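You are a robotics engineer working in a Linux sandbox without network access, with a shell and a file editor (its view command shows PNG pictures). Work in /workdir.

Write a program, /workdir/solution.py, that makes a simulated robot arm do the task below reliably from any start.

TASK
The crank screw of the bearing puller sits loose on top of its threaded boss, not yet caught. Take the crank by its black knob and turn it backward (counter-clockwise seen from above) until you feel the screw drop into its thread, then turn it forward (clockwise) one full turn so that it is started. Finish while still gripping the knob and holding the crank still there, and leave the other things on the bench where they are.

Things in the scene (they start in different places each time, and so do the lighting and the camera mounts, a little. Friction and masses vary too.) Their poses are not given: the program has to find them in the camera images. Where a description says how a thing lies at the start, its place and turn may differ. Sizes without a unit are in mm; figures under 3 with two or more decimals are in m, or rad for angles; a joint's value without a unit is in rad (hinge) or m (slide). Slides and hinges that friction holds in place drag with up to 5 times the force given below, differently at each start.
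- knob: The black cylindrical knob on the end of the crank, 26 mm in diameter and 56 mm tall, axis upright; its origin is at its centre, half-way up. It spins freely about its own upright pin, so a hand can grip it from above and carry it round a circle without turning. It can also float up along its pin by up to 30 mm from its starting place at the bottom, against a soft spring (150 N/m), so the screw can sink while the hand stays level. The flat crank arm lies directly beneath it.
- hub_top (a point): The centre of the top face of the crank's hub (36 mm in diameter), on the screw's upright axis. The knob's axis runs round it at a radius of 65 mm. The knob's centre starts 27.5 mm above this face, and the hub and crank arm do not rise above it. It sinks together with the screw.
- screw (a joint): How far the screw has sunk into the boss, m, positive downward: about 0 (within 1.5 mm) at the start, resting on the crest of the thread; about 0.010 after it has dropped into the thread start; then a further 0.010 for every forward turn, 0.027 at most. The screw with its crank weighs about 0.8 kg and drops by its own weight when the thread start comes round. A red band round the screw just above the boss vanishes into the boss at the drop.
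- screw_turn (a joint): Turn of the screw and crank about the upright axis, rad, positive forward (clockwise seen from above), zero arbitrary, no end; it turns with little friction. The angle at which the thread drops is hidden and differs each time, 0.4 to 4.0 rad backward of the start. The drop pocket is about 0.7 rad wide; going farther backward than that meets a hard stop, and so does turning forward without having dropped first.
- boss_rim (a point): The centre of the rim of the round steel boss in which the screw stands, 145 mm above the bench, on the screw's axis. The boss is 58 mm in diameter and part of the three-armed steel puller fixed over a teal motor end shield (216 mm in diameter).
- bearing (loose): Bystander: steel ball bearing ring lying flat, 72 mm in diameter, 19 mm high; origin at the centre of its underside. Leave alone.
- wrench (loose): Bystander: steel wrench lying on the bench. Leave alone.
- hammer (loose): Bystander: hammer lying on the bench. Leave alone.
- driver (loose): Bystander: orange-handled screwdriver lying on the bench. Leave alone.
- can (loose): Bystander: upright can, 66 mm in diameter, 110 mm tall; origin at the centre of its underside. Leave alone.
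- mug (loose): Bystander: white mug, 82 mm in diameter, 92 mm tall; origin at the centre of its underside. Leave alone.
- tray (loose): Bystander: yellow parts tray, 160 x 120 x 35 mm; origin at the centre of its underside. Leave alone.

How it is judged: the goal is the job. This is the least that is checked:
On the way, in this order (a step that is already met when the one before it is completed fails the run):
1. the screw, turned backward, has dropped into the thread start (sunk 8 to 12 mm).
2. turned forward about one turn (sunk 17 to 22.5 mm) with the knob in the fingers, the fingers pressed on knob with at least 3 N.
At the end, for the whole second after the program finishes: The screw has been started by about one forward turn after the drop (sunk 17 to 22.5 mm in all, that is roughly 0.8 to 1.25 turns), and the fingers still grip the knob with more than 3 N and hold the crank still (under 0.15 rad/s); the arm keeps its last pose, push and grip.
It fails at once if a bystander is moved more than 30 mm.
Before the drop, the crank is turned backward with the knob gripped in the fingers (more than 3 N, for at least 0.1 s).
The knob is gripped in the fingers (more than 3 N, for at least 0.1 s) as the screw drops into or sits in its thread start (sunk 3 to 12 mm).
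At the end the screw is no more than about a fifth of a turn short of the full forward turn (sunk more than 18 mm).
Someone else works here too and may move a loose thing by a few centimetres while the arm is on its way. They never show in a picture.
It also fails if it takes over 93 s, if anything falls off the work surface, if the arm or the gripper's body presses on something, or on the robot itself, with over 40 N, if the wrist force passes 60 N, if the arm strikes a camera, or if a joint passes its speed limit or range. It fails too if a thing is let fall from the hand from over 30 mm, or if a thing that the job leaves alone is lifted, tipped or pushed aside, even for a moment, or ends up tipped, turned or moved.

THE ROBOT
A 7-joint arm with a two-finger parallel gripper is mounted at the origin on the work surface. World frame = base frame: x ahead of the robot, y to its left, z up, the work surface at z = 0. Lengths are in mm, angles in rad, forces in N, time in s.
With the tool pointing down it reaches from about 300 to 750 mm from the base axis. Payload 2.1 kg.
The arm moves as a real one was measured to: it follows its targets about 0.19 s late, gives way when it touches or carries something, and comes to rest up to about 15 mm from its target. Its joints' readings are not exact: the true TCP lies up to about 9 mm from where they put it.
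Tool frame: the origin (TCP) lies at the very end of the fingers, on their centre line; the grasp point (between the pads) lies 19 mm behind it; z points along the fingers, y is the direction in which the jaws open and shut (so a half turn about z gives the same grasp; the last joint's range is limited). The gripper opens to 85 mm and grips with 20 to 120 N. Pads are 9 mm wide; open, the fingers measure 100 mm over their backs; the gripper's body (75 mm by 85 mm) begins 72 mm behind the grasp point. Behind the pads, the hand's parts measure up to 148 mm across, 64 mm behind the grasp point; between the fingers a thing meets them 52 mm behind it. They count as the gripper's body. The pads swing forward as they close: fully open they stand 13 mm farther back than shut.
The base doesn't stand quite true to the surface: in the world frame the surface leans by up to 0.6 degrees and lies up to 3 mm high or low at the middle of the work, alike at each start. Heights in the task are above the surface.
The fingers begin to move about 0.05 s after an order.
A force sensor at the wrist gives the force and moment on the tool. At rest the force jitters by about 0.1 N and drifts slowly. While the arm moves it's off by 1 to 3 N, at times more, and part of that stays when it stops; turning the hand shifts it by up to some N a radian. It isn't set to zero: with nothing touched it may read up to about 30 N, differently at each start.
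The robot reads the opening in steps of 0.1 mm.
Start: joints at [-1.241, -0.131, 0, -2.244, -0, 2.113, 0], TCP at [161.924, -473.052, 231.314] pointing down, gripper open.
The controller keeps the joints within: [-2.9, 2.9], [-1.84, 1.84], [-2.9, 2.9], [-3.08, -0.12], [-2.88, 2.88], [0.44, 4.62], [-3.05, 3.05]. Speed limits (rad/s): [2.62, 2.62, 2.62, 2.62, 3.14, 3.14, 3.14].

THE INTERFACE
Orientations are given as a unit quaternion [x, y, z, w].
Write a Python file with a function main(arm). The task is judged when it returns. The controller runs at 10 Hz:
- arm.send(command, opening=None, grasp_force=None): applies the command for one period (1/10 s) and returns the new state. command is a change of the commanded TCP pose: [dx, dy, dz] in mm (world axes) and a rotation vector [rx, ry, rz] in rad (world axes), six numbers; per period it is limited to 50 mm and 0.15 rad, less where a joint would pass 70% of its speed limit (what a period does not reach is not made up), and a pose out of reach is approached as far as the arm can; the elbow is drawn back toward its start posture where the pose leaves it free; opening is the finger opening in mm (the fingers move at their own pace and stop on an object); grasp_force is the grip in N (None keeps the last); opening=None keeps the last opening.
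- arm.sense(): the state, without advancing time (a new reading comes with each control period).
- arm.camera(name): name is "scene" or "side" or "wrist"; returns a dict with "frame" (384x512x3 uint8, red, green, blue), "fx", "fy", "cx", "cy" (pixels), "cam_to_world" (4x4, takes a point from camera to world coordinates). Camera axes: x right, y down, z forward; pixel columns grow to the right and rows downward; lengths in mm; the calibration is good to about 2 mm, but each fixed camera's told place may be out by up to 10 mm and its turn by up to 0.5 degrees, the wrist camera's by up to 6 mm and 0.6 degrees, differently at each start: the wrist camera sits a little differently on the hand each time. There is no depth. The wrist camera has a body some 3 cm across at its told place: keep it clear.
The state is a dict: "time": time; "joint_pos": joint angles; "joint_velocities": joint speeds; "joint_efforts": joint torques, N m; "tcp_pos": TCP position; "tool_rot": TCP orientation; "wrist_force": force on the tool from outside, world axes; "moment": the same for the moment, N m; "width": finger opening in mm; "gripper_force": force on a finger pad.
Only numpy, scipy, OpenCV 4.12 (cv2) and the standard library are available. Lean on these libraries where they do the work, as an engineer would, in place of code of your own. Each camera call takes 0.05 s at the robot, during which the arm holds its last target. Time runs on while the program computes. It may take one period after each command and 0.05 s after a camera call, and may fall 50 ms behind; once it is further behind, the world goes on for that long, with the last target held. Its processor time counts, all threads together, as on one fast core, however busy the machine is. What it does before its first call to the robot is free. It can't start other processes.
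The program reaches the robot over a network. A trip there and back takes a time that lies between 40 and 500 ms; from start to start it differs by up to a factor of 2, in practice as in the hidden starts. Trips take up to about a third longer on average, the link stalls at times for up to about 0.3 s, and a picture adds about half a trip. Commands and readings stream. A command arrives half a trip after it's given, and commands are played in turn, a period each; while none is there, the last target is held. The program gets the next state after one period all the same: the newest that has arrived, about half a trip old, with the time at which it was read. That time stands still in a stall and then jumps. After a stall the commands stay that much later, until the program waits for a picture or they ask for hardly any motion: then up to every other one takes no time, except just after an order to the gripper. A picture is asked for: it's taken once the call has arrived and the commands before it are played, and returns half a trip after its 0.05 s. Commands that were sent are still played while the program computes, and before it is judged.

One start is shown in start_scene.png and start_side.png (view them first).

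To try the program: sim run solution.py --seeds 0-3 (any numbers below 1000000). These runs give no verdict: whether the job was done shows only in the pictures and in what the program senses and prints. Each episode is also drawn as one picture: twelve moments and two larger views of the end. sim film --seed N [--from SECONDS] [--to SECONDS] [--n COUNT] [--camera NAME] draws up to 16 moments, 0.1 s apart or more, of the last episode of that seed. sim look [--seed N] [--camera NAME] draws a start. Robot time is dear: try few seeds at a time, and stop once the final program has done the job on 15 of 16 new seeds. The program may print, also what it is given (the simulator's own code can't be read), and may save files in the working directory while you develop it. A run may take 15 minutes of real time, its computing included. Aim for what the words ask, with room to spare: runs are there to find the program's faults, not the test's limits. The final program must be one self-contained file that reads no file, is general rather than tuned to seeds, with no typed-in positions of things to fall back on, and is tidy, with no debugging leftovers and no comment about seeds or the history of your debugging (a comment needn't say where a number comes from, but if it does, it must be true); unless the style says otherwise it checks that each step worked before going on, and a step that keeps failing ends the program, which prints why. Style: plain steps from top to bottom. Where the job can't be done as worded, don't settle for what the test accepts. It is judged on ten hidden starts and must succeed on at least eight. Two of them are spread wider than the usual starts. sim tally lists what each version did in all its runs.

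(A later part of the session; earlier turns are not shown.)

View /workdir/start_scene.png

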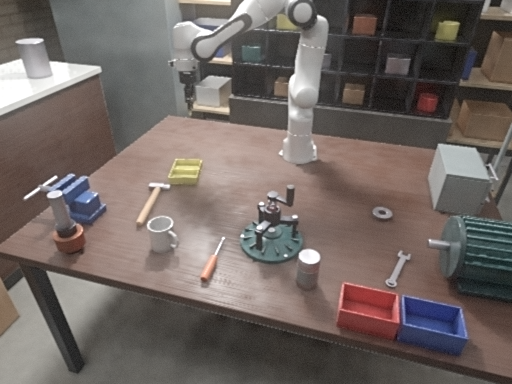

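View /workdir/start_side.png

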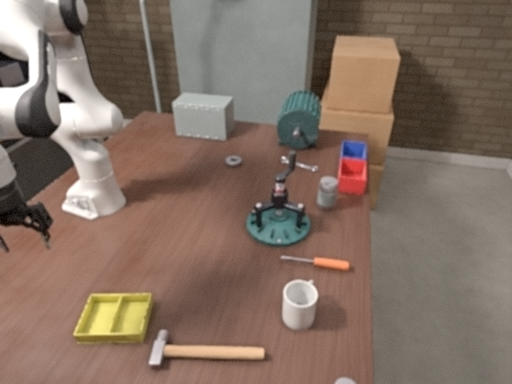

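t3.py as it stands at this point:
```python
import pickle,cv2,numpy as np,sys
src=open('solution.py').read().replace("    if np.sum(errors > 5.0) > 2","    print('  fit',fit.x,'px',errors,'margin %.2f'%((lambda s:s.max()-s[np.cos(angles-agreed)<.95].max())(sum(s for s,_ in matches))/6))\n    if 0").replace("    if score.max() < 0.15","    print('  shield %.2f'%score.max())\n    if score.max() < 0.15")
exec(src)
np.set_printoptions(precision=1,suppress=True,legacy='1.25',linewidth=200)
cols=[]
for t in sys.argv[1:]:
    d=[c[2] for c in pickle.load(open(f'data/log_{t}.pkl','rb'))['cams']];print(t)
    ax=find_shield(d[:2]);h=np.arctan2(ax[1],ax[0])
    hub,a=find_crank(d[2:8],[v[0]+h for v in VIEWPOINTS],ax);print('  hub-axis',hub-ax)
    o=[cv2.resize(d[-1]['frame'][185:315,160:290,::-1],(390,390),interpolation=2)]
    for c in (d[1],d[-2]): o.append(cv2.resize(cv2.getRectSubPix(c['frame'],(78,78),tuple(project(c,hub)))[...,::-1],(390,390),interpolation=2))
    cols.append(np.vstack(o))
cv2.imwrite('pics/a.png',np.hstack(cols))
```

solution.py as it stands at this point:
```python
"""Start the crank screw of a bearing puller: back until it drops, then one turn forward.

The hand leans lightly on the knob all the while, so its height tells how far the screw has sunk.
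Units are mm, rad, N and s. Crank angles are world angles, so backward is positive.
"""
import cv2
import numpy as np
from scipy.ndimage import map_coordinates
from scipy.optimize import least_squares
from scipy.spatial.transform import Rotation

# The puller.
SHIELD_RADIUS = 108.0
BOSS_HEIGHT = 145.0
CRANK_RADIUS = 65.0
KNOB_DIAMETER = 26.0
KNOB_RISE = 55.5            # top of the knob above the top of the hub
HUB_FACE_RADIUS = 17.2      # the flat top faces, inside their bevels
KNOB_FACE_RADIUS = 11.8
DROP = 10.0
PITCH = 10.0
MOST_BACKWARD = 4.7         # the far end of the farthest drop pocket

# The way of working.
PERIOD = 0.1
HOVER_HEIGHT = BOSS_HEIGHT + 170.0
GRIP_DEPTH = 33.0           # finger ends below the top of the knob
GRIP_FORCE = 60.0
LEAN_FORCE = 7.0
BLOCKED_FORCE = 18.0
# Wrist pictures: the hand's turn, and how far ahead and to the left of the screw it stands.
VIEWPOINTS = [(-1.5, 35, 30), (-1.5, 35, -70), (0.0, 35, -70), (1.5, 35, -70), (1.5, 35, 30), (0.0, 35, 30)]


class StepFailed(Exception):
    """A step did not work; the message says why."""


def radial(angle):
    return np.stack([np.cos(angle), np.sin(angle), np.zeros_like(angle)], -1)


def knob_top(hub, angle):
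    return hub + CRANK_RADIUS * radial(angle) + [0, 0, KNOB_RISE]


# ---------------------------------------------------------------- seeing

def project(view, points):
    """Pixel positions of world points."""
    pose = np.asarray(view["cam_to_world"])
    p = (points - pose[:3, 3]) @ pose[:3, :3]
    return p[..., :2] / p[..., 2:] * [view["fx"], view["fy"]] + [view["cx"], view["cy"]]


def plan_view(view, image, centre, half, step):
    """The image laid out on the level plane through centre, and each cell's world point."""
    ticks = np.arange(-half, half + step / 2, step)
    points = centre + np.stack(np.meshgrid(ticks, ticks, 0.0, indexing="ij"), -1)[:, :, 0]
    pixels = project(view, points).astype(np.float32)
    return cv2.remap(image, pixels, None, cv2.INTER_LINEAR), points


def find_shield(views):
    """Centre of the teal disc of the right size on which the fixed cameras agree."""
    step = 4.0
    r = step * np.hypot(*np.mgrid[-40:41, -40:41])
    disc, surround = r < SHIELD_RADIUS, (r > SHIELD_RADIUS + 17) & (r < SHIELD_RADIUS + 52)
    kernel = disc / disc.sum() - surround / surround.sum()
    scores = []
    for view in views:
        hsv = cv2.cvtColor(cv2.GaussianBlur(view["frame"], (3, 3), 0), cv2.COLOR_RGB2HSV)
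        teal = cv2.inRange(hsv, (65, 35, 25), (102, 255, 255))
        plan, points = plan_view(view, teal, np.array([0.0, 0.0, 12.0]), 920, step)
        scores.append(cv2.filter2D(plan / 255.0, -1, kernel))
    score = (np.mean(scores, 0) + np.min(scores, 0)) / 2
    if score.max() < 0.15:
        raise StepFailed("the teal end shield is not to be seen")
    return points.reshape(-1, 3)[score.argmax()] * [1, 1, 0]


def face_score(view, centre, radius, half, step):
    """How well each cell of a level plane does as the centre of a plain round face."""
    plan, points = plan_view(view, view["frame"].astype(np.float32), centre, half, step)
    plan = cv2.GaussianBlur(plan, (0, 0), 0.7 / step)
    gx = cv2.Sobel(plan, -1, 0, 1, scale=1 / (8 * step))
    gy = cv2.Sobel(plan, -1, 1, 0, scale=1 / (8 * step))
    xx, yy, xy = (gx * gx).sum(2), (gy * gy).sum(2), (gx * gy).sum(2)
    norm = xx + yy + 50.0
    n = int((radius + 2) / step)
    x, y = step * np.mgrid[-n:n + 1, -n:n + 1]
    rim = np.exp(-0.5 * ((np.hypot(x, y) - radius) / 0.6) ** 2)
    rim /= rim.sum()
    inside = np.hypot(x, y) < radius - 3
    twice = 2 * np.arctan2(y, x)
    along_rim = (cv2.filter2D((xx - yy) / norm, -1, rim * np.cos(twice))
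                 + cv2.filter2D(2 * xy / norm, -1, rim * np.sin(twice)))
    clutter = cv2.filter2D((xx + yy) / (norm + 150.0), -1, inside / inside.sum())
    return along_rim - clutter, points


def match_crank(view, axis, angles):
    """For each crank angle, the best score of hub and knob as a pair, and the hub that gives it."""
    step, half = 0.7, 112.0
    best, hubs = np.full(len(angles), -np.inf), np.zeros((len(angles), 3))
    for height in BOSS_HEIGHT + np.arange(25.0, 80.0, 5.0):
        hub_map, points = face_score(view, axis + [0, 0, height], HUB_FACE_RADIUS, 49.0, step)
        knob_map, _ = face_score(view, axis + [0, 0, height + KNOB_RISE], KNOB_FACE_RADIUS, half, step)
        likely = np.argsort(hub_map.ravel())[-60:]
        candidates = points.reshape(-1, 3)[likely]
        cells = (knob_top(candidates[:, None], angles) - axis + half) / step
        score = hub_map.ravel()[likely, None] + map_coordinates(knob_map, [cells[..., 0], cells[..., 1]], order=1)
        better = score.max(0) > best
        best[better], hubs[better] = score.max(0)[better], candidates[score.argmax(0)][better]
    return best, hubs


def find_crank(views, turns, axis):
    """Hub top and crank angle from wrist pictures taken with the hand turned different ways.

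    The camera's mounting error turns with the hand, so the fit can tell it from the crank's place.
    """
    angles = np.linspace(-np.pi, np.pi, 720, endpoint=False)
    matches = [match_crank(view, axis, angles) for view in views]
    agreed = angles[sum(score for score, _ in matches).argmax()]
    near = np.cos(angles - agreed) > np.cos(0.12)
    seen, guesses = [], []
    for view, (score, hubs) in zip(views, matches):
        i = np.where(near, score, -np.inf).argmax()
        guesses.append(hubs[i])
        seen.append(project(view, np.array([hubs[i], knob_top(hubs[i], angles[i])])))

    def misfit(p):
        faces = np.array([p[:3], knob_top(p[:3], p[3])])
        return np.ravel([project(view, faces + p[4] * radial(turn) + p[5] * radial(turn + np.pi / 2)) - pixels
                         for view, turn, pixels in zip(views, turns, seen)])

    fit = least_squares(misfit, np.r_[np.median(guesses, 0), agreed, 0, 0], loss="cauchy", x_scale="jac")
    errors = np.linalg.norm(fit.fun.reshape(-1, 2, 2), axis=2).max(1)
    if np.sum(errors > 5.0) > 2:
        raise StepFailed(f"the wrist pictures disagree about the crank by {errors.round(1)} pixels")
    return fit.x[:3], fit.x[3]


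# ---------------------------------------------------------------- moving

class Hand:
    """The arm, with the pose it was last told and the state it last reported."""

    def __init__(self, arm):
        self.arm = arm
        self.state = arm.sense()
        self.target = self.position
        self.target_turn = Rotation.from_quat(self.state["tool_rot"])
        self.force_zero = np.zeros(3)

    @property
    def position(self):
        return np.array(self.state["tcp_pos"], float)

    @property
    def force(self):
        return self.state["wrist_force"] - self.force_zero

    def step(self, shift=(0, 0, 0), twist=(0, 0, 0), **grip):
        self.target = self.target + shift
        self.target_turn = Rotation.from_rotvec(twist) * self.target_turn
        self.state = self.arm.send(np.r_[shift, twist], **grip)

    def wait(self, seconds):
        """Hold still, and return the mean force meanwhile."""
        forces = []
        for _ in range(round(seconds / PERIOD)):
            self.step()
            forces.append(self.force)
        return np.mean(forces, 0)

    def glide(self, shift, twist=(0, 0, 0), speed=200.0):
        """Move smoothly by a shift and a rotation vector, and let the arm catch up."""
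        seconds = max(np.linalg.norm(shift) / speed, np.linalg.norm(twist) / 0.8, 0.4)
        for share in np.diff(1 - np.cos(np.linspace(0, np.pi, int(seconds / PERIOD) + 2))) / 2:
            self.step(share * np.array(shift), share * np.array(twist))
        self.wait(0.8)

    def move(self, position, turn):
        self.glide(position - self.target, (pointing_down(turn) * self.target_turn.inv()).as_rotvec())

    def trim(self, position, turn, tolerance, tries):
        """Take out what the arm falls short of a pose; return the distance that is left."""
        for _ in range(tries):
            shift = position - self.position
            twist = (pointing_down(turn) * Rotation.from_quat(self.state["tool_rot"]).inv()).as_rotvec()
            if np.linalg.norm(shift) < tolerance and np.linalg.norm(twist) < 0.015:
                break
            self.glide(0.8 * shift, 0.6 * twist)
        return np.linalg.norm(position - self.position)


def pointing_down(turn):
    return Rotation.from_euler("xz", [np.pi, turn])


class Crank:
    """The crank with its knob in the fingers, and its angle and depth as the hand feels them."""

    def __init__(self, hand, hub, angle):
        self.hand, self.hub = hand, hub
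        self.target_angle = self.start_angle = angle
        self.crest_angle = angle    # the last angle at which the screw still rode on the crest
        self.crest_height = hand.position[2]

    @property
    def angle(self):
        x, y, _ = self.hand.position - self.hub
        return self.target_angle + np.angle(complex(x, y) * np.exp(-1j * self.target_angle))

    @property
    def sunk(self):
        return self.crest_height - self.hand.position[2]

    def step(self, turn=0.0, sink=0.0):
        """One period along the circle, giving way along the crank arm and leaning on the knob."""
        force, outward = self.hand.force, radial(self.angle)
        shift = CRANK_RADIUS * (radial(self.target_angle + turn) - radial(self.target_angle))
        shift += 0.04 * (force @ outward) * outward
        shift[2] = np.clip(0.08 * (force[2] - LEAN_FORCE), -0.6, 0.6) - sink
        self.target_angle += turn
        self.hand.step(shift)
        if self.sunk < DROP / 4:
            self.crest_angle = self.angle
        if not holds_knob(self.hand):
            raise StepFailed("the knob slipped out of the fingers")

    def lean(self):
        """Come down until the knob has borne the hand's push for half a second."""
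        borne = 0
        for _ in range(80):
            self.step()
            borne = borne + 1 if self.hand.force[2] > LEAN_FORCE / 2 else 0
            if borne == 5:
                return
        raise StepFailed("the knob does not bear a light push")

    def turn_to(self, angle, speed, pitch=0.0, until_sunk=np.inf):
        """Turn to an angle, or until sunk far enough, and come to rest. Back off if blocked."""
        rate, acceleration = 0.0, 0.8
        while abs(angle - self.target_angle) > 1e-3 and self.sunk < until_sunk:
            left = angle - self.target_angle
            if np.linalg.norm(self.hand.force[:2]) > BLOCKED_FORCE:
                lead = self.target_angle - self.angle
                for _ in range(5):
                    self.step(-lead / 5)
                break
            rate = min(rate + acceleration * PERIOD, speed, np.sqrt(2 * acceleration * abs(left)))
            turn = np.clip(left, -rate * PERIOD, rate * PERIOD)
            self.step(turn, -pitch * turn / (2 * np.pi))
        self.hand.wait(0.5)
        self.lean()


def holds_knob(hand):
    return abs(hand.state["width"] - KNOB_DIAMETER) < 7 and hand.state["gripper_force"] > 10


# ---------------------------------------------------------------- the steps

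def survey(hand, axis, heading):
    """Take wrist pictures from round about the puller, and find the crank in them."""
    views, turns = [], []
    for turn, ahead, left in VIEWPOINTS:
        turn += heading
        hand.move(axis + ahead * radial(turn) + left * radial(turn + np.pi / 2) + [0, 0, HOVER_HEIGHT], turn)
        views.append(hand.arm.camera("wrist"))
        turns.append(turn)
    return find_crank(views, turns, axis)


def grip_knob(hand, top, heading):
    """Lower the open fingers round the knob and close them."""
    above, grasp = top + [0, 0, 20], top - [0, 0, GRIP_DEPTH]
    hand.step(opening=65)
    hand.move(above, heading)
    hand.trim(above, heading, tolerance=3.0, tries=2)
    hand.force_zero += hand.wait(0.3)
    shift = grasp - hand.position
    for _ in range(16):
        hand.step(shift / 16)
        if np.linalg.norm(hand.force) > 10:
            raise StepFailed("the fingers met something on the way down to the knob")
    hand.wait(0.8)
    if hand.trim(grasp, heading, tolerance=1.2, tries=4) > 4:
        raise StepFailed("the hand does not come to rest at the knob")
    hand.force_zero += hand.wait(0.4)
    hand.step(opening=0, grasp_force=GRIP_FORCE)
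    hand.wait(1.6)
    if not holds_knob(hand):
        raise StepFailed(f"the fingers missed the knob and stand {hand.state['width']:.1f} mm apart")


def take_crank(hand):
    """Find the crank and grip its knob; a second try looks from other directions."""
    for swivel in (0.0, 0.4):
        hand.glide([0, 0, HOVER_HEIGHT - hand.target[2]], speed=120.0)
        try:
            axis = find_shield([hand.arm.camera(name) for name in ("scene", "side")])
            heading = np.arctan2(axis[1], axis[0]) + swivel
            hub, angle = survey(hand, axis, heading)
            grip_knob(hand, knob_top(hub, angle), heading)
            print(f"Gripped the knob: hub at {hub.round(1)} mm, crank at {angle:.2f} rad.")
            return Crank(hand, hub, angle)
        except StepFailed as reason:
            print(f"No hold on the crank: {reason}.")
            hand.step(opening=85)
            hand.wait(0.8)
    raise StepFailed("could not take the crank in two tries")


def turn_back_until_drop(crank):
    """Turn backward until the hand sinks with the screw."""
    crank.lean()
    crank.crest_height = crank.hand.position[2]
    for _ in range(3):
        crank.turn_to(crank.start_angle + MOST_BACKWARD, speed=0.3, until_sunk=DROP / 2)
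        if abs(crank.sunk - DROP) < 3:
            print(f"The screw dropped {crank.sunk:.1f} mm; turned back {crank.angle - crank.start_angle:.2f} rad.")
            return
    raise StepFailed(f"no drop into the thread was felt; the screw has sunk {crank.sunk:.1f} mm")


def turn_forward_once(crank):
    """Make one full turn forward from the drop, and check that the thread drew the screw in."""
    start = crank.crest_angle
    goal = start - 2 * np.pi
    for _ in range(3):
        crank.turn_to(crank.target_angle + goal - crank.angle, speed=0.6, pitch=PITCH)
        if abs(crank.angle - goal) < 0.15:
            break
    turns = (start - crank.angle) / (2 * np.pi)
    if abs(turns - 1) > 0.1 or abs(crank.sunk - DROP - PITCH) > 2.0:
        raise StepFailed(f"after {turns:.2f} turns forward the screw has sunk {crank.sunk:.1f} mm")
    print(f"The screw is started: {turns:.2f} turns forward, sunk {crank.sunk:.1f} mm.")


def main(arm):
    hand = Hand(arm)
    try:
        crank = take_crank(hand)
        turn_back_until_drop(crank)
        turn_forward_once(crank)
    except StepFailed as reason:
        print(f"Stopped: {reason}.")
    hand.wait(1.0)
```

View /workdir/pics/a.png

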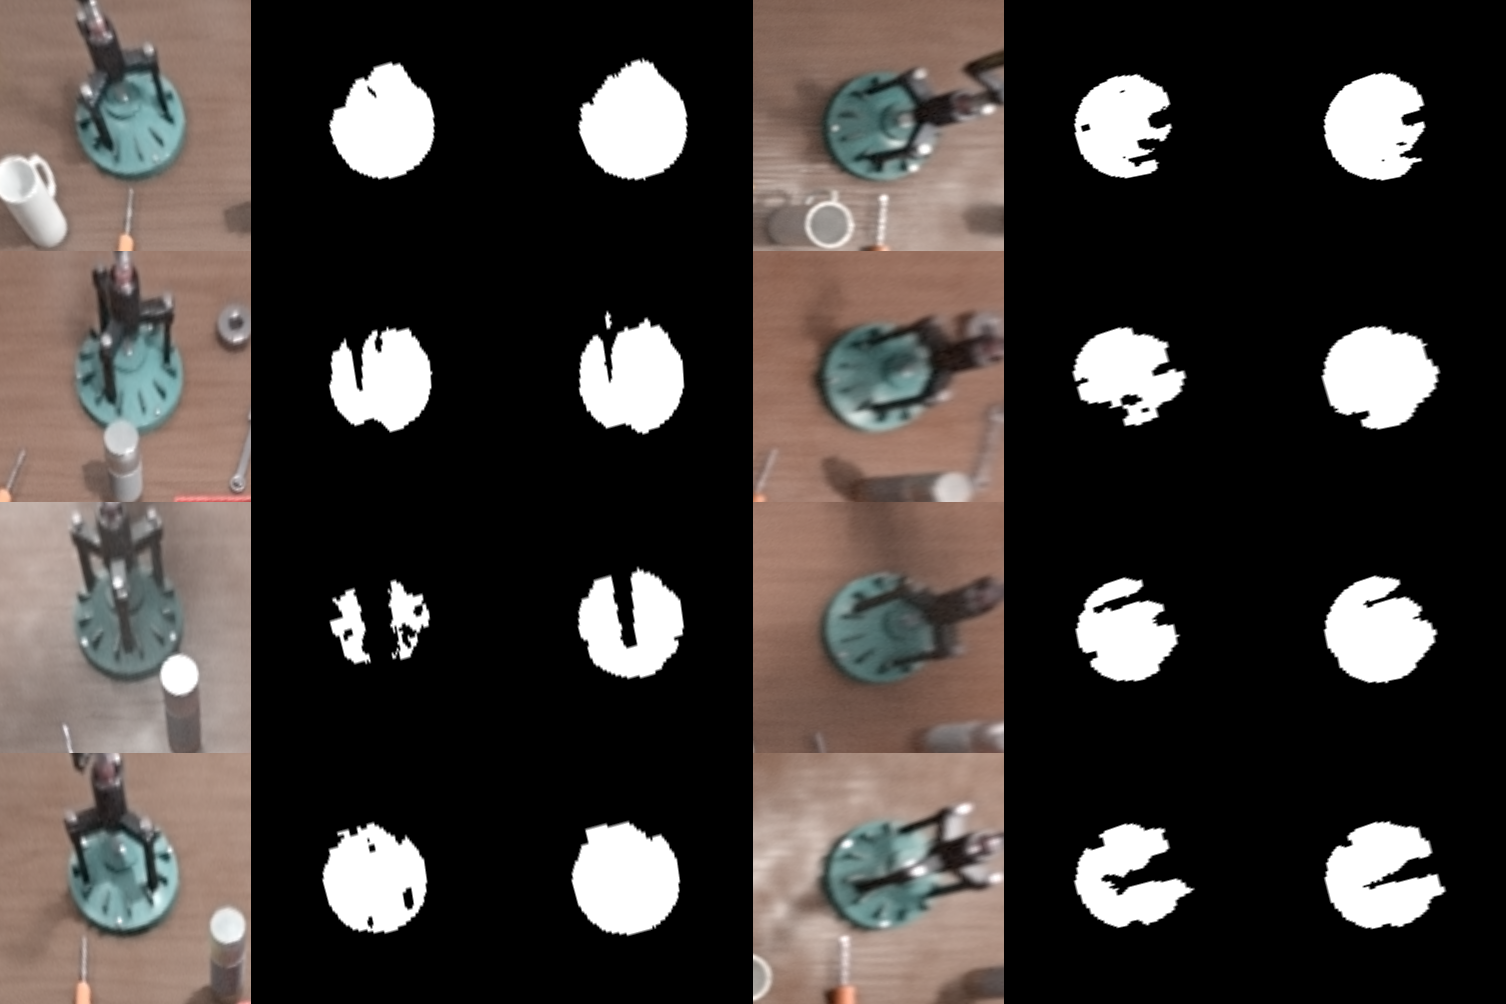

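```bash
cd /workdir; python3 - <<'E'
s=open('solution.py').read()
def rep(a,b):
    global s
    assert s.count(a)==1,a; s=s.replace(a,b)
rep("(65, 35, 25)","(45, 18, 20)")
rep("right size on which","right size, within reach, on which")
rep("    if score.max() < 0.15","    score[np.linalg.norm(points, axis=2) > REACH] = 0\n    if score.max() < 0.15")
rep("920, step","REACH + 170, step")
rep("PERIOD = 0.1\n","PERIOD = 0.1\nREACH = 750.0\n")
open('solution.py','w').write(s)
import pickle,cv2,numpy as np
exec(s.replace("    if score.max() < 0.15","    print(score.max(),score[np.linalg.norm(points-points.reshape(-1,3)[score.argmax()],axis=2)>200].max())\n    if score.max() < 0.15"))
for t in (518,6290,15672,3046): find_shield([c[2] for c in pickle.load(open(f'data/log_{t}.pkl','rb'))['cams']][:2])
# fault injection: first grip closes on air, and the drop is ignored so the hard stop is met
rep("knob_top(hub, angle), heading)","knob_top(hub, angle)+[0,0,50*(swivel==0)], heading)")
rep("until_sunk=DROP / 2","until_sunk=99")
open('fault.py','w').write(s+open('logger.py').read())
E
sim run fault.py --seeds 5
```

```text
0.8642452754440149 0.013392763941174524
0.8974639944180387 0.02086860086895243
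0.8172051315055562 0.0208061944600264
0.8941420906504536 0.01086327122090696
seed 5: ran (90.11 s, 4.4 s of it while the program computed)
  peaks (forces smoothed over 0.04 s; joint_speed as a share of its limit): {'wrist_N': 19.39, 'joint_speed': 0.4}
  printed:
    tag 3046
    No hold on the crank: the fingers missed the knob and stand 0.0 mm apart.
    Gripped the knob: hub at [525.   51.4 198.2] mm, crank at -0.43 rad.
    The screw dropped 9.6 mm; turned back 1.52 rad.
    The screw is started: 1.00 turns forward, sunk 19.5 mm.
seed 5 drawn, picture: /workdir/pics/film_9_5.png
1 run
```

```bash
cd /workdir; sim run solution.py --seeds 100-105
```

```text
seed 100: ran (62.67 s, 2.27 s of it while the program computed)
  peaks (forces smoothed over 0.04 s; joint_speed as a share of its limit): {'wrist_N': 10.76, 'joint_speed': 0.39}
  printed:
    Gripped the knob: hub at [484.8 174.2 203.2] mm, crank at -0.44 rad.
    The screw dropped 9.5 mm; turned back 2.30 rad.
    The screw is started: 1.00 turns forward, sunk 19.3 mm.
seed 101: ran (60.13 s, 2.27 s of it while the program computed)
  peaks (forces smoothed over 0.04 s; joint_speed as a share of its limit): {'wrist_N': 9.56, 'joint_speed': 0.39}
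  printed:
    Gripped the knob: hub at [ 558.7 -123.9  201.1] mm, crank at -0.21 rad.
    The screw dropped 10.0 mm; turned back 2.00 rad.
    The screw is started: 1.00 turns forward, sunk 19.8 mm.
seed 102: ran (66.91 s, 2.32 s of it while the program computed)
  peaks (forces smoothed over 0.04 s; joint_speed as a share of its limit): {'wrist_N': 11.44, 'joint_speed': 0.39}
  printed:
    Gripped the knob: hub at [546.9 117.6 195.3] mm, crank at -2.03 rad.
    The screw dropped 9.1 mm; turned back 3.24 rad.
    The screw is started: 1.00 turns forward, sunk 19.0 mm.
seed 103: ran (58.74 s, 2.26 s of it while the program computed)
  peaks (forces smoothed over 0.04 s; joint_speed as a share of its limit): {'wrist_N': 12.89, 'joint_speed': 0.38}
  printed:
    Gripped the knob: hub at [ 448.7 -187.3  196.3] mm, crank at 2.08 rad.
    The screw dropped 10.4 mm; turned back 2.81 rad.
    The screw is started: 1.01 turns forward, sunk 20.5 mm.
seed 104: ran (62.64 s, 2.26 s of it while the program computed)
  peaks (forces smoothed over 0.04 s; joint_speed as a share of its limit): {'wrist_N': 10.77, 'joint_speed': 0.4}
  printed:
    Gripped the knob: hub at [635.5   3.4 202.7] mm, crank at -1.27 rad.
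    The screw dropped 9.3 mm; turned back 2.21 rad.
    The screw is started: 1.00 turns forward, sunk 19.1 mm.
seed 105: ran (61.81 s, 2.12 s of it while the program computed)
  peaks (forces smoothed over 0.04 s; joint_speed as a share of its limit): {'wrist_N': 10.71, 'joint_speed': 0.39}
  printed:
    Gripped the knob: hub at [491.9 101.6 201.4] mm, crank at -0.03 rad.
    The screw dropped 10.0 mm; turned back 2.36 rad.
    The screw is started: 1.00 turns forward, sunk 19.8 mm.
seed 100 drawn, picture: /workdir/pics/film_15_100.png
seed 101 drawn, picture: /workdir/pics/film_15_101.png
seed 102 drawn, picture: /workdir/pics/film_15_102.png
seed 103 drawn, picture: /workdir/pics/film_15_103.png
seed 104 drawn, picture: /workdir/pics/film_15_104.png
seed 105 drawn, picture: /workdir/pics/film_15_105.png
6 run
```

```bash
cd /workdir; sim run solution.py --seeds 106-110 | grep -v drawn
```

View /workdir/pics/film_15_104.png

```text
seed 106: ran (63.76 s, 2.24 s of it while the program computed)
  peaks (forces smoothed over 0.04 s; joint_speed as a share of its limit): {'wrist_N': 10.39, 'joint_speed': 0.39}
  printed:
    Gripped the knob: hub at [568.3 118.7 200. ] mm, crank at 1.35 rad.
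    The screw dropped 10.9 mm; turned back 2.97 rad.
    The screw is started: 1.00 turns forward, sunk 21.0 mm.
seed 107: ran (63.8 s, 2.28 s of it while the program computed)
  peaks (forces smoothed over 0.04 s; joint_speed as a share of its limit): {'wrist_N': 11.85, 'joint_speed': 0.39}
  printed:
    Gripped the knob: hub at [564.3 -19.7 194.8] mm, crank at 1.84 rad.
    The screw dropped 10.7 mm; turned back 2.42 rad.
    The screw is started: 1.00 turns forward, sunk 20.8 mm.
seed 108: ran (59.78 s, 2.16 s of it while the program computed)
  peaks (forces smoothed over 0.04 s; joint_speed as a share of its limit): {'wrist_N': 10.58, 'joint_speed': 0.38}
  printed:
    Gripped the knob: hub at [614.  -56.3 197.3] mm, crank at -0.65 rad.
    The screw dropped 9.8 mm; turned back 2.64 rad.
    The screw is started: 0.98 turns forward, sunk 19.6 mm.
seed 109: ran (62.98 s, 2.15 s of it while the program computed)
  peaks (forces smoothed over 0.04 s; joint_speed as a share of its limit): {'wrist_N': 11.2, 'joint_speed': 0.39}
  printed:
    Gripped the knob: hub at [589.6  70.2 202.3] mm, crank at -1.25 rad.
    The screw dropped 9.3 mm; turned back 2.34 rad.
    The screw is started: 1.00 turns forward, sunk 19.2 mm.
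seed 110: ran (55.27 s, 2.28 s of it while the program computed)
  peaks (forces smoothed over 0.04 s; joint_speed as a share of its limit): {'wrist_N': 10.14, 'joint_speed': 0.39}
  printed:
    Gripped the knob: hub at [522.5 -56.9 205.1] mm, crank at 0.91 rad.
    The screw dropped 10.3 mm; turned back 1.81 rad.
    The screw is started: 1.00 turns forward, sunk 20.3 mm.
5 run
```

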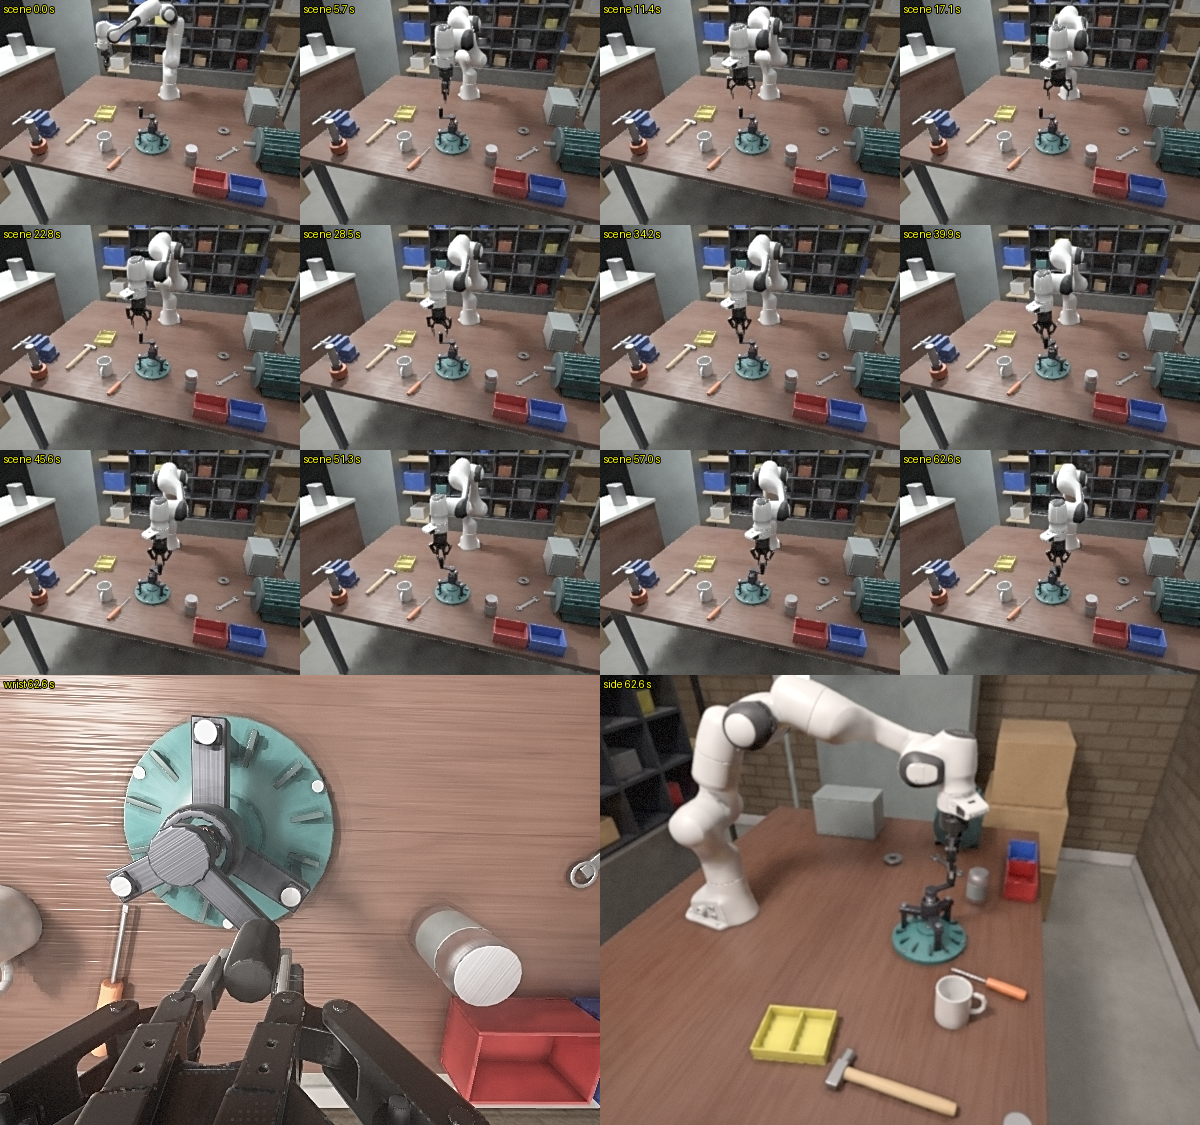

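```bash
cd /workdir; sim run solution.py --seeds 111-115 | grep -v drawn; sim tally; python3 - <<'E'
import cv2,glob,numpy as np
im=[cv2.resize(cv2.imread(glob.glob(f'pics/film_*_{s}.png')[0])[675:],(600,225),interpolation=cv2.INTER_AREA) for s in range(100,116)]
im+=[im[0]*0]*2
cv2.imwrite('pics/a.png',np.vstack([np.hstack(im[i:i+3]) for i in range(0,18,3)]))
E
sed -n '1,42p;195,350p' solution.py
```

View /workdir/pics/a.png

```text
seed 111: ran (62.15 s, 2.3 s of it while the program computed)
  peaks (forces smoothed over 0.04 s; joint_speed as a share of its limit): {'wrist_N': 10.3, 'joint_speed': 0.43}
  printed:
    Gripped the knob: hub at [ 607.  -223.2  199.5] mm, crank at 1.32 rad.
    The screw dropped 10.7 mm; turned back 2.43 rad.
    The screw is started: 1.00 turns forward, sunk 20.7 mm.
seed 112: ran (58.52 s, 2.2 s of it while the program computed)
  peaks (forces smoothed over 0.04 s; joint_speed as a share of its limit): {'wrist_N': 10.83, 'joint_speed': 0.53}
  printed:
    Gripped the knob: hub at [644.1 176.4 202.6] mm, crank at -2.87 rad.
    The screw dropped 9.9 mm; turned back 1.57 rad.
    The screw is started: 0.98 turns forward, sunk 19.8 mm.
seed 113: ran (58.01 s, 2.23 s of it while the program computed)
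  peaks (forces smoothed over 0.04 s; joint_speed as a share of its limit): {'wrist_N': 13.08, 'joint_speed': 0.38}
  printed:
    Gripped the knob: hub at [496.9 -59.9 197.8] mm, crank at 1.58 rad.
    The screw dropped 10.3 mm; turned back 0.98 rad.
    The screw is started: 1.00 turns forward, sunk 20.1 mm.
seed 114: ran (64.43 s, 2.33 s of it while the program computed)
  peaks (forces smoothed over 0.04 s; joint_speed as a share of its limit): {'wrist_N': 10.41, 'joint_speed': 0.41}
  printed:
    Gripped the knob: hub at [ 617.7 -119.5  197.7] mm, crank at -1.08 rad.
    The screw dropped 9.9 mm; turned back 3.39 rad.
    The screw is started: 1.01 turns forward, sunk 19.7 mm.
seed 115: ran (54.97 s, 2.54 s of it while the program computed)
  peaks (forces smoothed over 0.04 s; joint_speed as a share of its limit): {'wrist_N': 10.16, 'joint_speed': 0.45}
  printed:
    Gripped the knob: hub at [657.2  91.6 193.6] mm, crank at 0.64 rad.
    The screw dropped 10.2 mm; turned back 1.25 rad.
    The screw is started: 1.00 turns forward, sunk 20.1 mm.
5 run
version 1, probe0.py: 1 runs, on seeds 0; peak wrist force 0 N, highest fall 0 mm, largest shift of a thing to be left alone 0 mm
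version 2, probe1.py: 2 runs, on seeds 0-1; peak wrist force 2 N, highest fall 0 mm, largest shift of a thing to be left alone 0 mm
version 3, probe2.py: 2 runs, on seeds 2-3; peak wrist force 13 N, highest fall 0 mm, largest shift of a thing to be left alone 0 mm
version 4, dev.py: 3 runs, on seeds 3-5; peak wrist force 14 N, highest fall 0 mm, largest shift of a thing to be left alone 0 mm
version 5, fault.py: 1 runs, on seeds 5; peak wrist force 19 N, highest fall 0 mm, largest shift of a thing to be left alone 0 mm
version 6, solution.py as it stands: 16 runs, on seeds 100-115; peak wrist force 13 N, highest fall 0 mm, largest shift of a thing to be left alone 0 mm
"""Start the crank screw of a bearing puller: back until it drops, then one turn forward.

The hand leans lightly on the knob all the while, so its height tells how far the screw has sunk.
Units are mm, rad, N and s. Crank angles are world angles, so backward is positive.
"""
import cv2
import numpy as np
from scipy.ndimage import map_coordinates
from scipy.optimize import least_squares
from scipy.spatial.transform import Rotation

# The puller.
SHIELD_RADIUS = 108.0
BOSS_HEIGHT = 145.0
CRANK_RADIUS = 65.0
KNOB_DIAMETER = 26.0
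KNOB_RISE = 55.5            # top of the knob above the top of the hub
HUB_FACE_RADIUS = 17.2      # the flat top faces, inside their bevels
KNOB_FACE_RADIUS = 11.8
DROP = 10.0
PITCH = 10.0
MOST_BACKWARD = 4.7         # the far end of the farthest drop pocket

# The way of working.
PERIOD = 0.1
REACH = 750.0
HOVER_HEIGHT = BOSS_HEIGHT + 170.0
GRIP_DEPTH = 33.0           # finger ends below the top of the knob
GRIP_FORCE = 60.0
LEAN_FORCE = 7.0
BLOCKED_FORCE = 18.0
# Wrist pictures: the hand's turn, and how far ahead and to the left of the screw it stands.
VIEWPOINTS = [(-1.5, 35, 30), (-1.5, 35, -70), (0.0, 35, -70), (1.5, 35, -70), (1.5, 35, 30), (0.0, 35, 30)]


class StepFailed(Exception):
    """A step did not work; the message says why."""


def radial(angle):
    return np.stack([np.cos(angle), np.sin(angle), np.zeros_like(angle)], -1)

            if np.linalg.norm(shift) < tolerance and np.linalg.norm(twist) < 0.015:
                break
            self.glide(0.8 * shift, 0.6 * twist)
        return np.linalg.norm(position - self.position)


def pointing_down(turn):
    return Rotation.from_euler("xz", [np.pi, turn])


class Crank:
    """The crank with its knob in the fingers, and its angle and depth as the hand feels them."""

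    def __init__(self, hand, hub, angle):
        self.hand, self.hub = hand, hub
        self.target_angle = self.start_angle = angle
        self.crest_angle = angle    # the last angle at which the screw still rode on the crest
        self.crest_height = hand.position[2]

    @property
    def angle(self):
        x, y, _ = self.hand.position - self.hub
        return self.target_angle + np.angle(complex(x, y) * np.exp(-1j * self.target_angle))

    @property
    def sunk(self):
        return self.crest_height - self.hand.position[2]

    def step(self, turn=0.0, sink=0.0):
        """One period along the circle, giving way along the crank arm and leaning on the knob."""
        force, outward = self.hand.force, radial(self.angle)
        shift = CRANK_RADIUS * (radial(self.target_angle + turn) - radial(self.target_angle))
        shift += 0.04 * (force @ outward) * outward
        shift[2] = np.clip(0.08 * (force[2] - LEAN_FORCE), -0.6, 0.6) - sink
        self.target_angle += turn
        self.hand.step(shift)
        if self.sunk < DROP / 4:
            self.crest_angle = self.angle
        if not holds_knob(self.hand):
            raise StepFailed("the knob slipped out of the fingers")

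    def lean(self):
        """Come down until the knob has borne the hand's push for half a second."""
        borne = 0
        for _ in range(80):
            self.step()
            borne = borne + 1 if self.hand.force[2] > LEAN_FORCE / 2 else 0
            if borne == 5:
                return
        raise StepFailed("the knob does not bear a light push")

    def turn_to(self, angle, speed, pitch=0.0, until_sunk=np.inf):
        """Turn to an angle, or until sunk far enough, and come to rest. Back off if blocked."""
        rate, acceleration = 0.0, 0.8
        while abs(angle - self.target_angle) > 1e-3 and self.sunk < until_sunk:
            left = angle - self.target_angle
            if np.linalg.norm(self.hand.force[:2]) > BLOCKED_FORCE:
                lead = self.target_angle - self.angle
                for _ in range(5):
                    self.step(-lead / 5)
                break
            rate = min(rate + acceleration * PERIOD, speed, np.sqrt(2 * acceleration * abs(left)))
            turn = np.clip(left, -rate * PERIOD, rate * PERIOD)
            self.step(turn, -pitch * turn / (2 * np.pi))
        self.hand.wait(0.5)
        self.lean()


def holds_knob(hand):
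    return abs(hand.state["width"] - KNOB_DIAMETER) < 7 and hand.state["gripper_force"] > 10


# ---------------------------------------------------------------- the steps

def survey(hand, axis, heading):
    """Take wrist pictures from round about the puller, and find the crank in them."""
    views, turns = [], []
    for turn, ahead, left in VIEWPOINTS:
        turn += heading
        hand.move(axis + ahead * radial(turn) + left * radial(turn + np.pi / 2) + [0, 0, HOVER_HEIGHT], turn)
        views.append(hand.arm.camera("wrist"))
        turns.append(turn)
    return find_crank(views, turns, axis)


def grip_knob(hand, top, heading):
    """Lower the open fingers round the knob and close them."""
    above, grasp = top + [0, 0, 20], top - [0, 0, GRIP_DEPTH]
    hand.step(opening=65)
    hand.move(above, heading)
    hand.trim(above, heading, tolerance=3.0, tries=2)
    hand.force_zero += hand.wait(0.3)
    shift = grasp - hand.position
    for _ in range(16):
        hand.step(shift / 16)
        if np.linalg.norm(hand.force) > 10:
            raise StepFailed("the fingers met something on the way down to the knob")
    hand.wait(0.8)
    if hand.trim(grasp, heading, tolerance=1.2, tries=4) > 4:
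        raise StepFailed("the hand does not come to rest at the knob")
    hand.force_zero += hand.wait(0.4)
    hand.step(opening=0, grasp_force=GRIP_FORCE)
    hand.wait(1.6)
    if not holds_knob(hand):
        raise StepFailed(f"the fingers missed the knob and stand {hand.state['width']:.1f} mm apart")


def take_crank(hand):
    """Find the crank and grip its knob; a second try looks from other directions."""
    for swivel in (0.0, 0.4):
        hand.glide([0, 0, HOVER_HEIGHT - hand.target[2]], speed=120.0)
        try:
            axis = find_shield([hand.arm.camera(name) for name in ("scene", "side")])
            heading = np.arctan2(axis[1], axis[0]) + swivel
            hub, angle = survey(hand, axis, heading)
            grip_knob(hand, knob_top(hub, angle), heading)
            print(f"Gripped the knob: hub at {hub.round(1)} mm, crank at {angle:.2f} rad.")
            return Crank(hand, hub, angle)
        except StepFailed as reason:
            print(f"No hold on the crank: {reason}.")
            hand.step(opening=85)
            hand.wait(0.8)
    raise StepFailed("could not take the crank in two tries")


def turn_back_until_drop(crank):
    """Turn backward until the hand sinks with the screw."""
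    crank.lean()
    crank.crest_height = crank.hand.position[2]
    for _ in range(3):
        crank.turn_to(crank.start_angle + MOST_BACKWARD, speed=0.3, until_sunk=DROP / 2)
        if abs(crank.sunk - DROP) < 3:
            print(f"The screw dropped {crank.sunk:.1f} mm; turned back {crank.angle - crank.start_angle:.2f} rad.")
            return
    raise StepFailed(f"no drop into the thread was felt; the screw has sunk {crank.sunk:.1f} mm")


def turn_forward_once(crank):
    """Make one full turn forward from the drop, and check that the thread drew the screw in."""
    start = crank.crest_angle
    goal = start - 2 * np.pi
    for _ in range(3):
        crank.turn_to(crank.target_angle + goal - crank.angle, speed=0.6, pitch=PITCH)
        if abs(crank.angle - goal) < 0.15:
            break
    turns = (start - crank.angle) / (2 * np.pi)
    if abs(turns - 1) > 0.1 or abs(crank.sunk - DROP - PITCH) > 2.0:
        raise StepFailed(f"after {turns:.2f} turns forward the screw has sunk {crank.sunk:.1f} mm")
    print(f"The screw is started: {turns:.2f} turns forward, sunk {crank.sunk:.1f} mm.")


def main(arm):
    hand = Hand(arm)
    try:
        crank = take_crank(hand)
        turn_back_until_drop(crank)
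```

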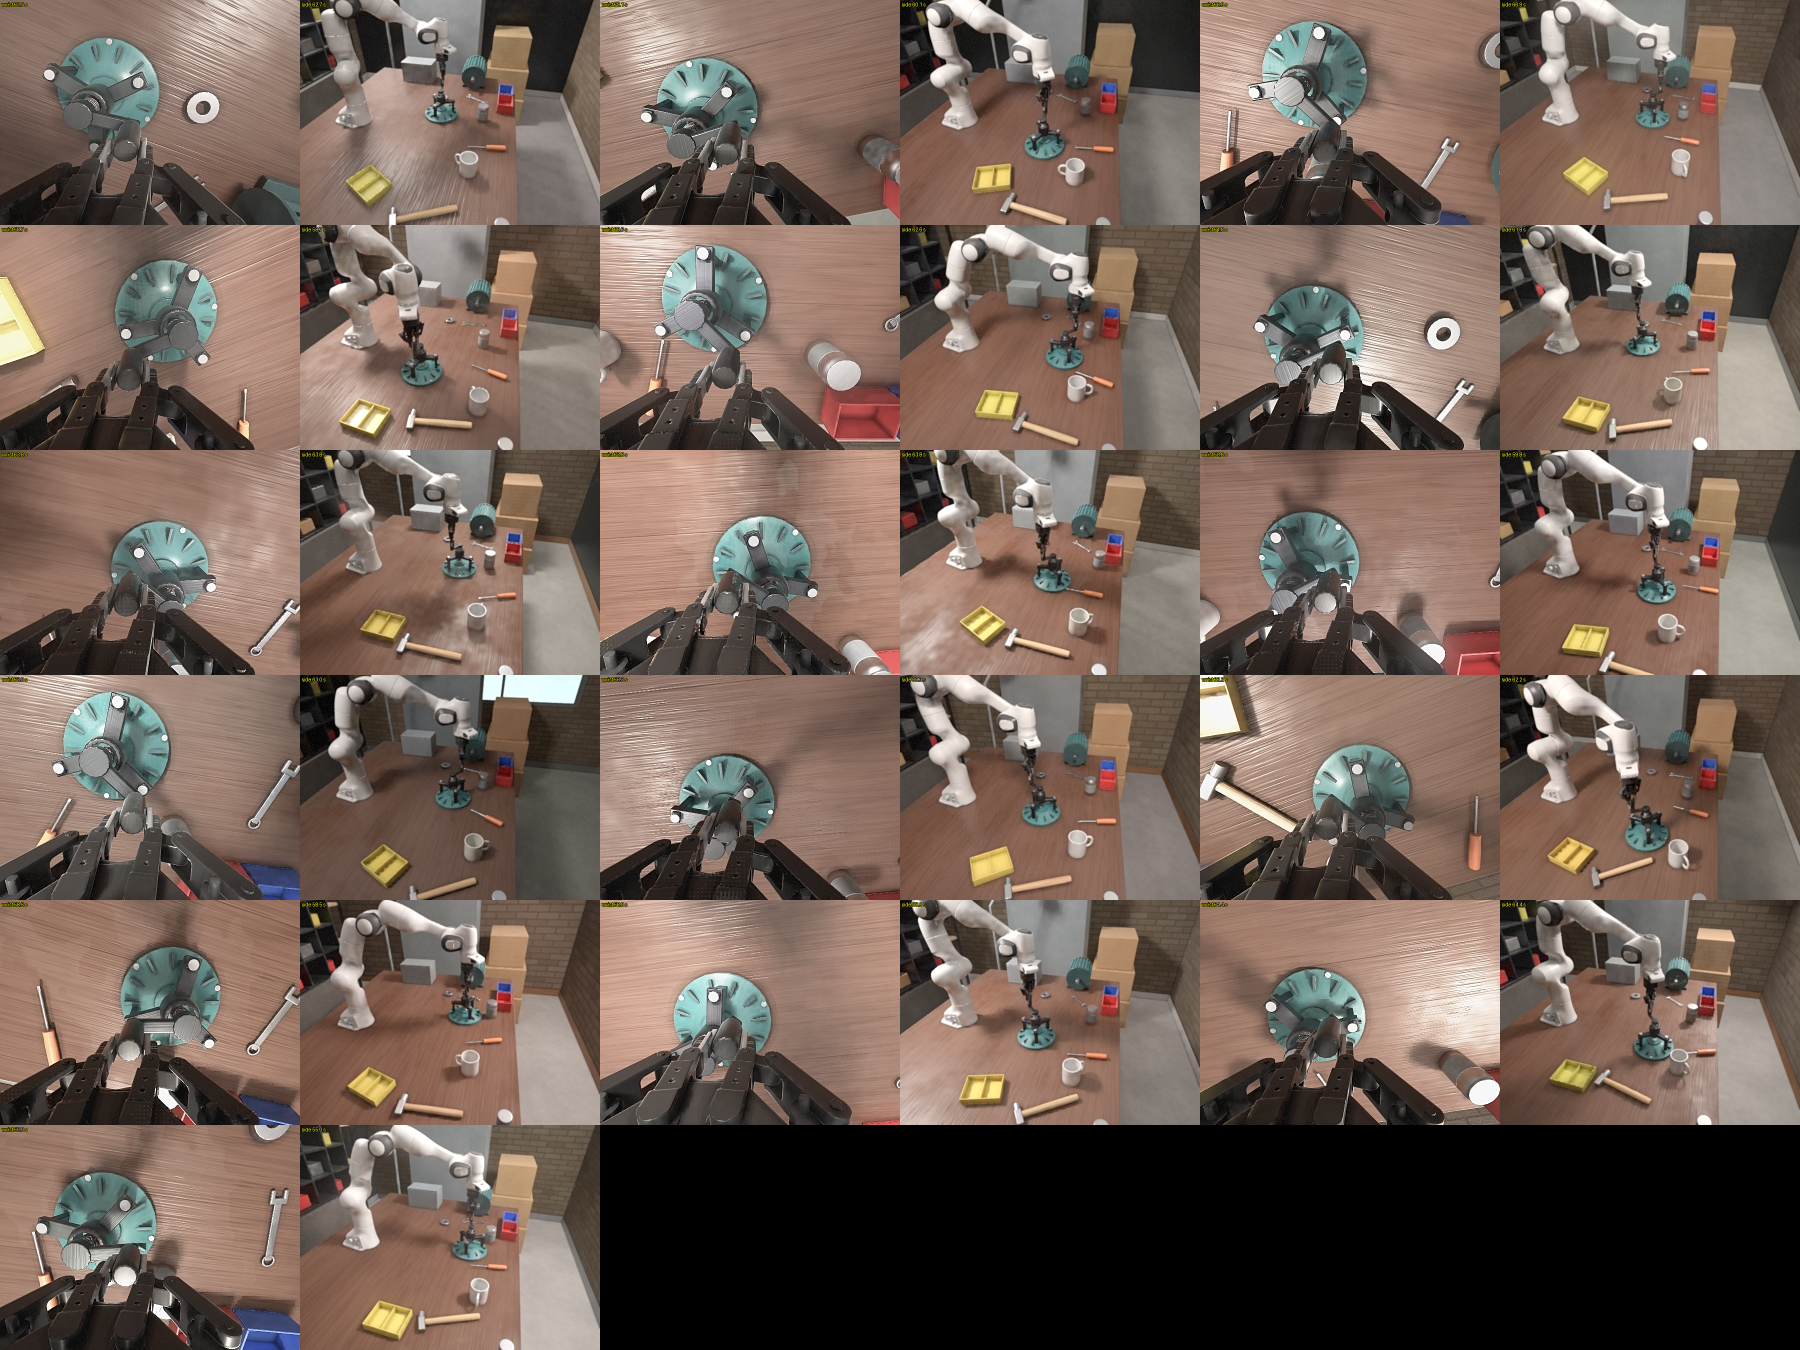

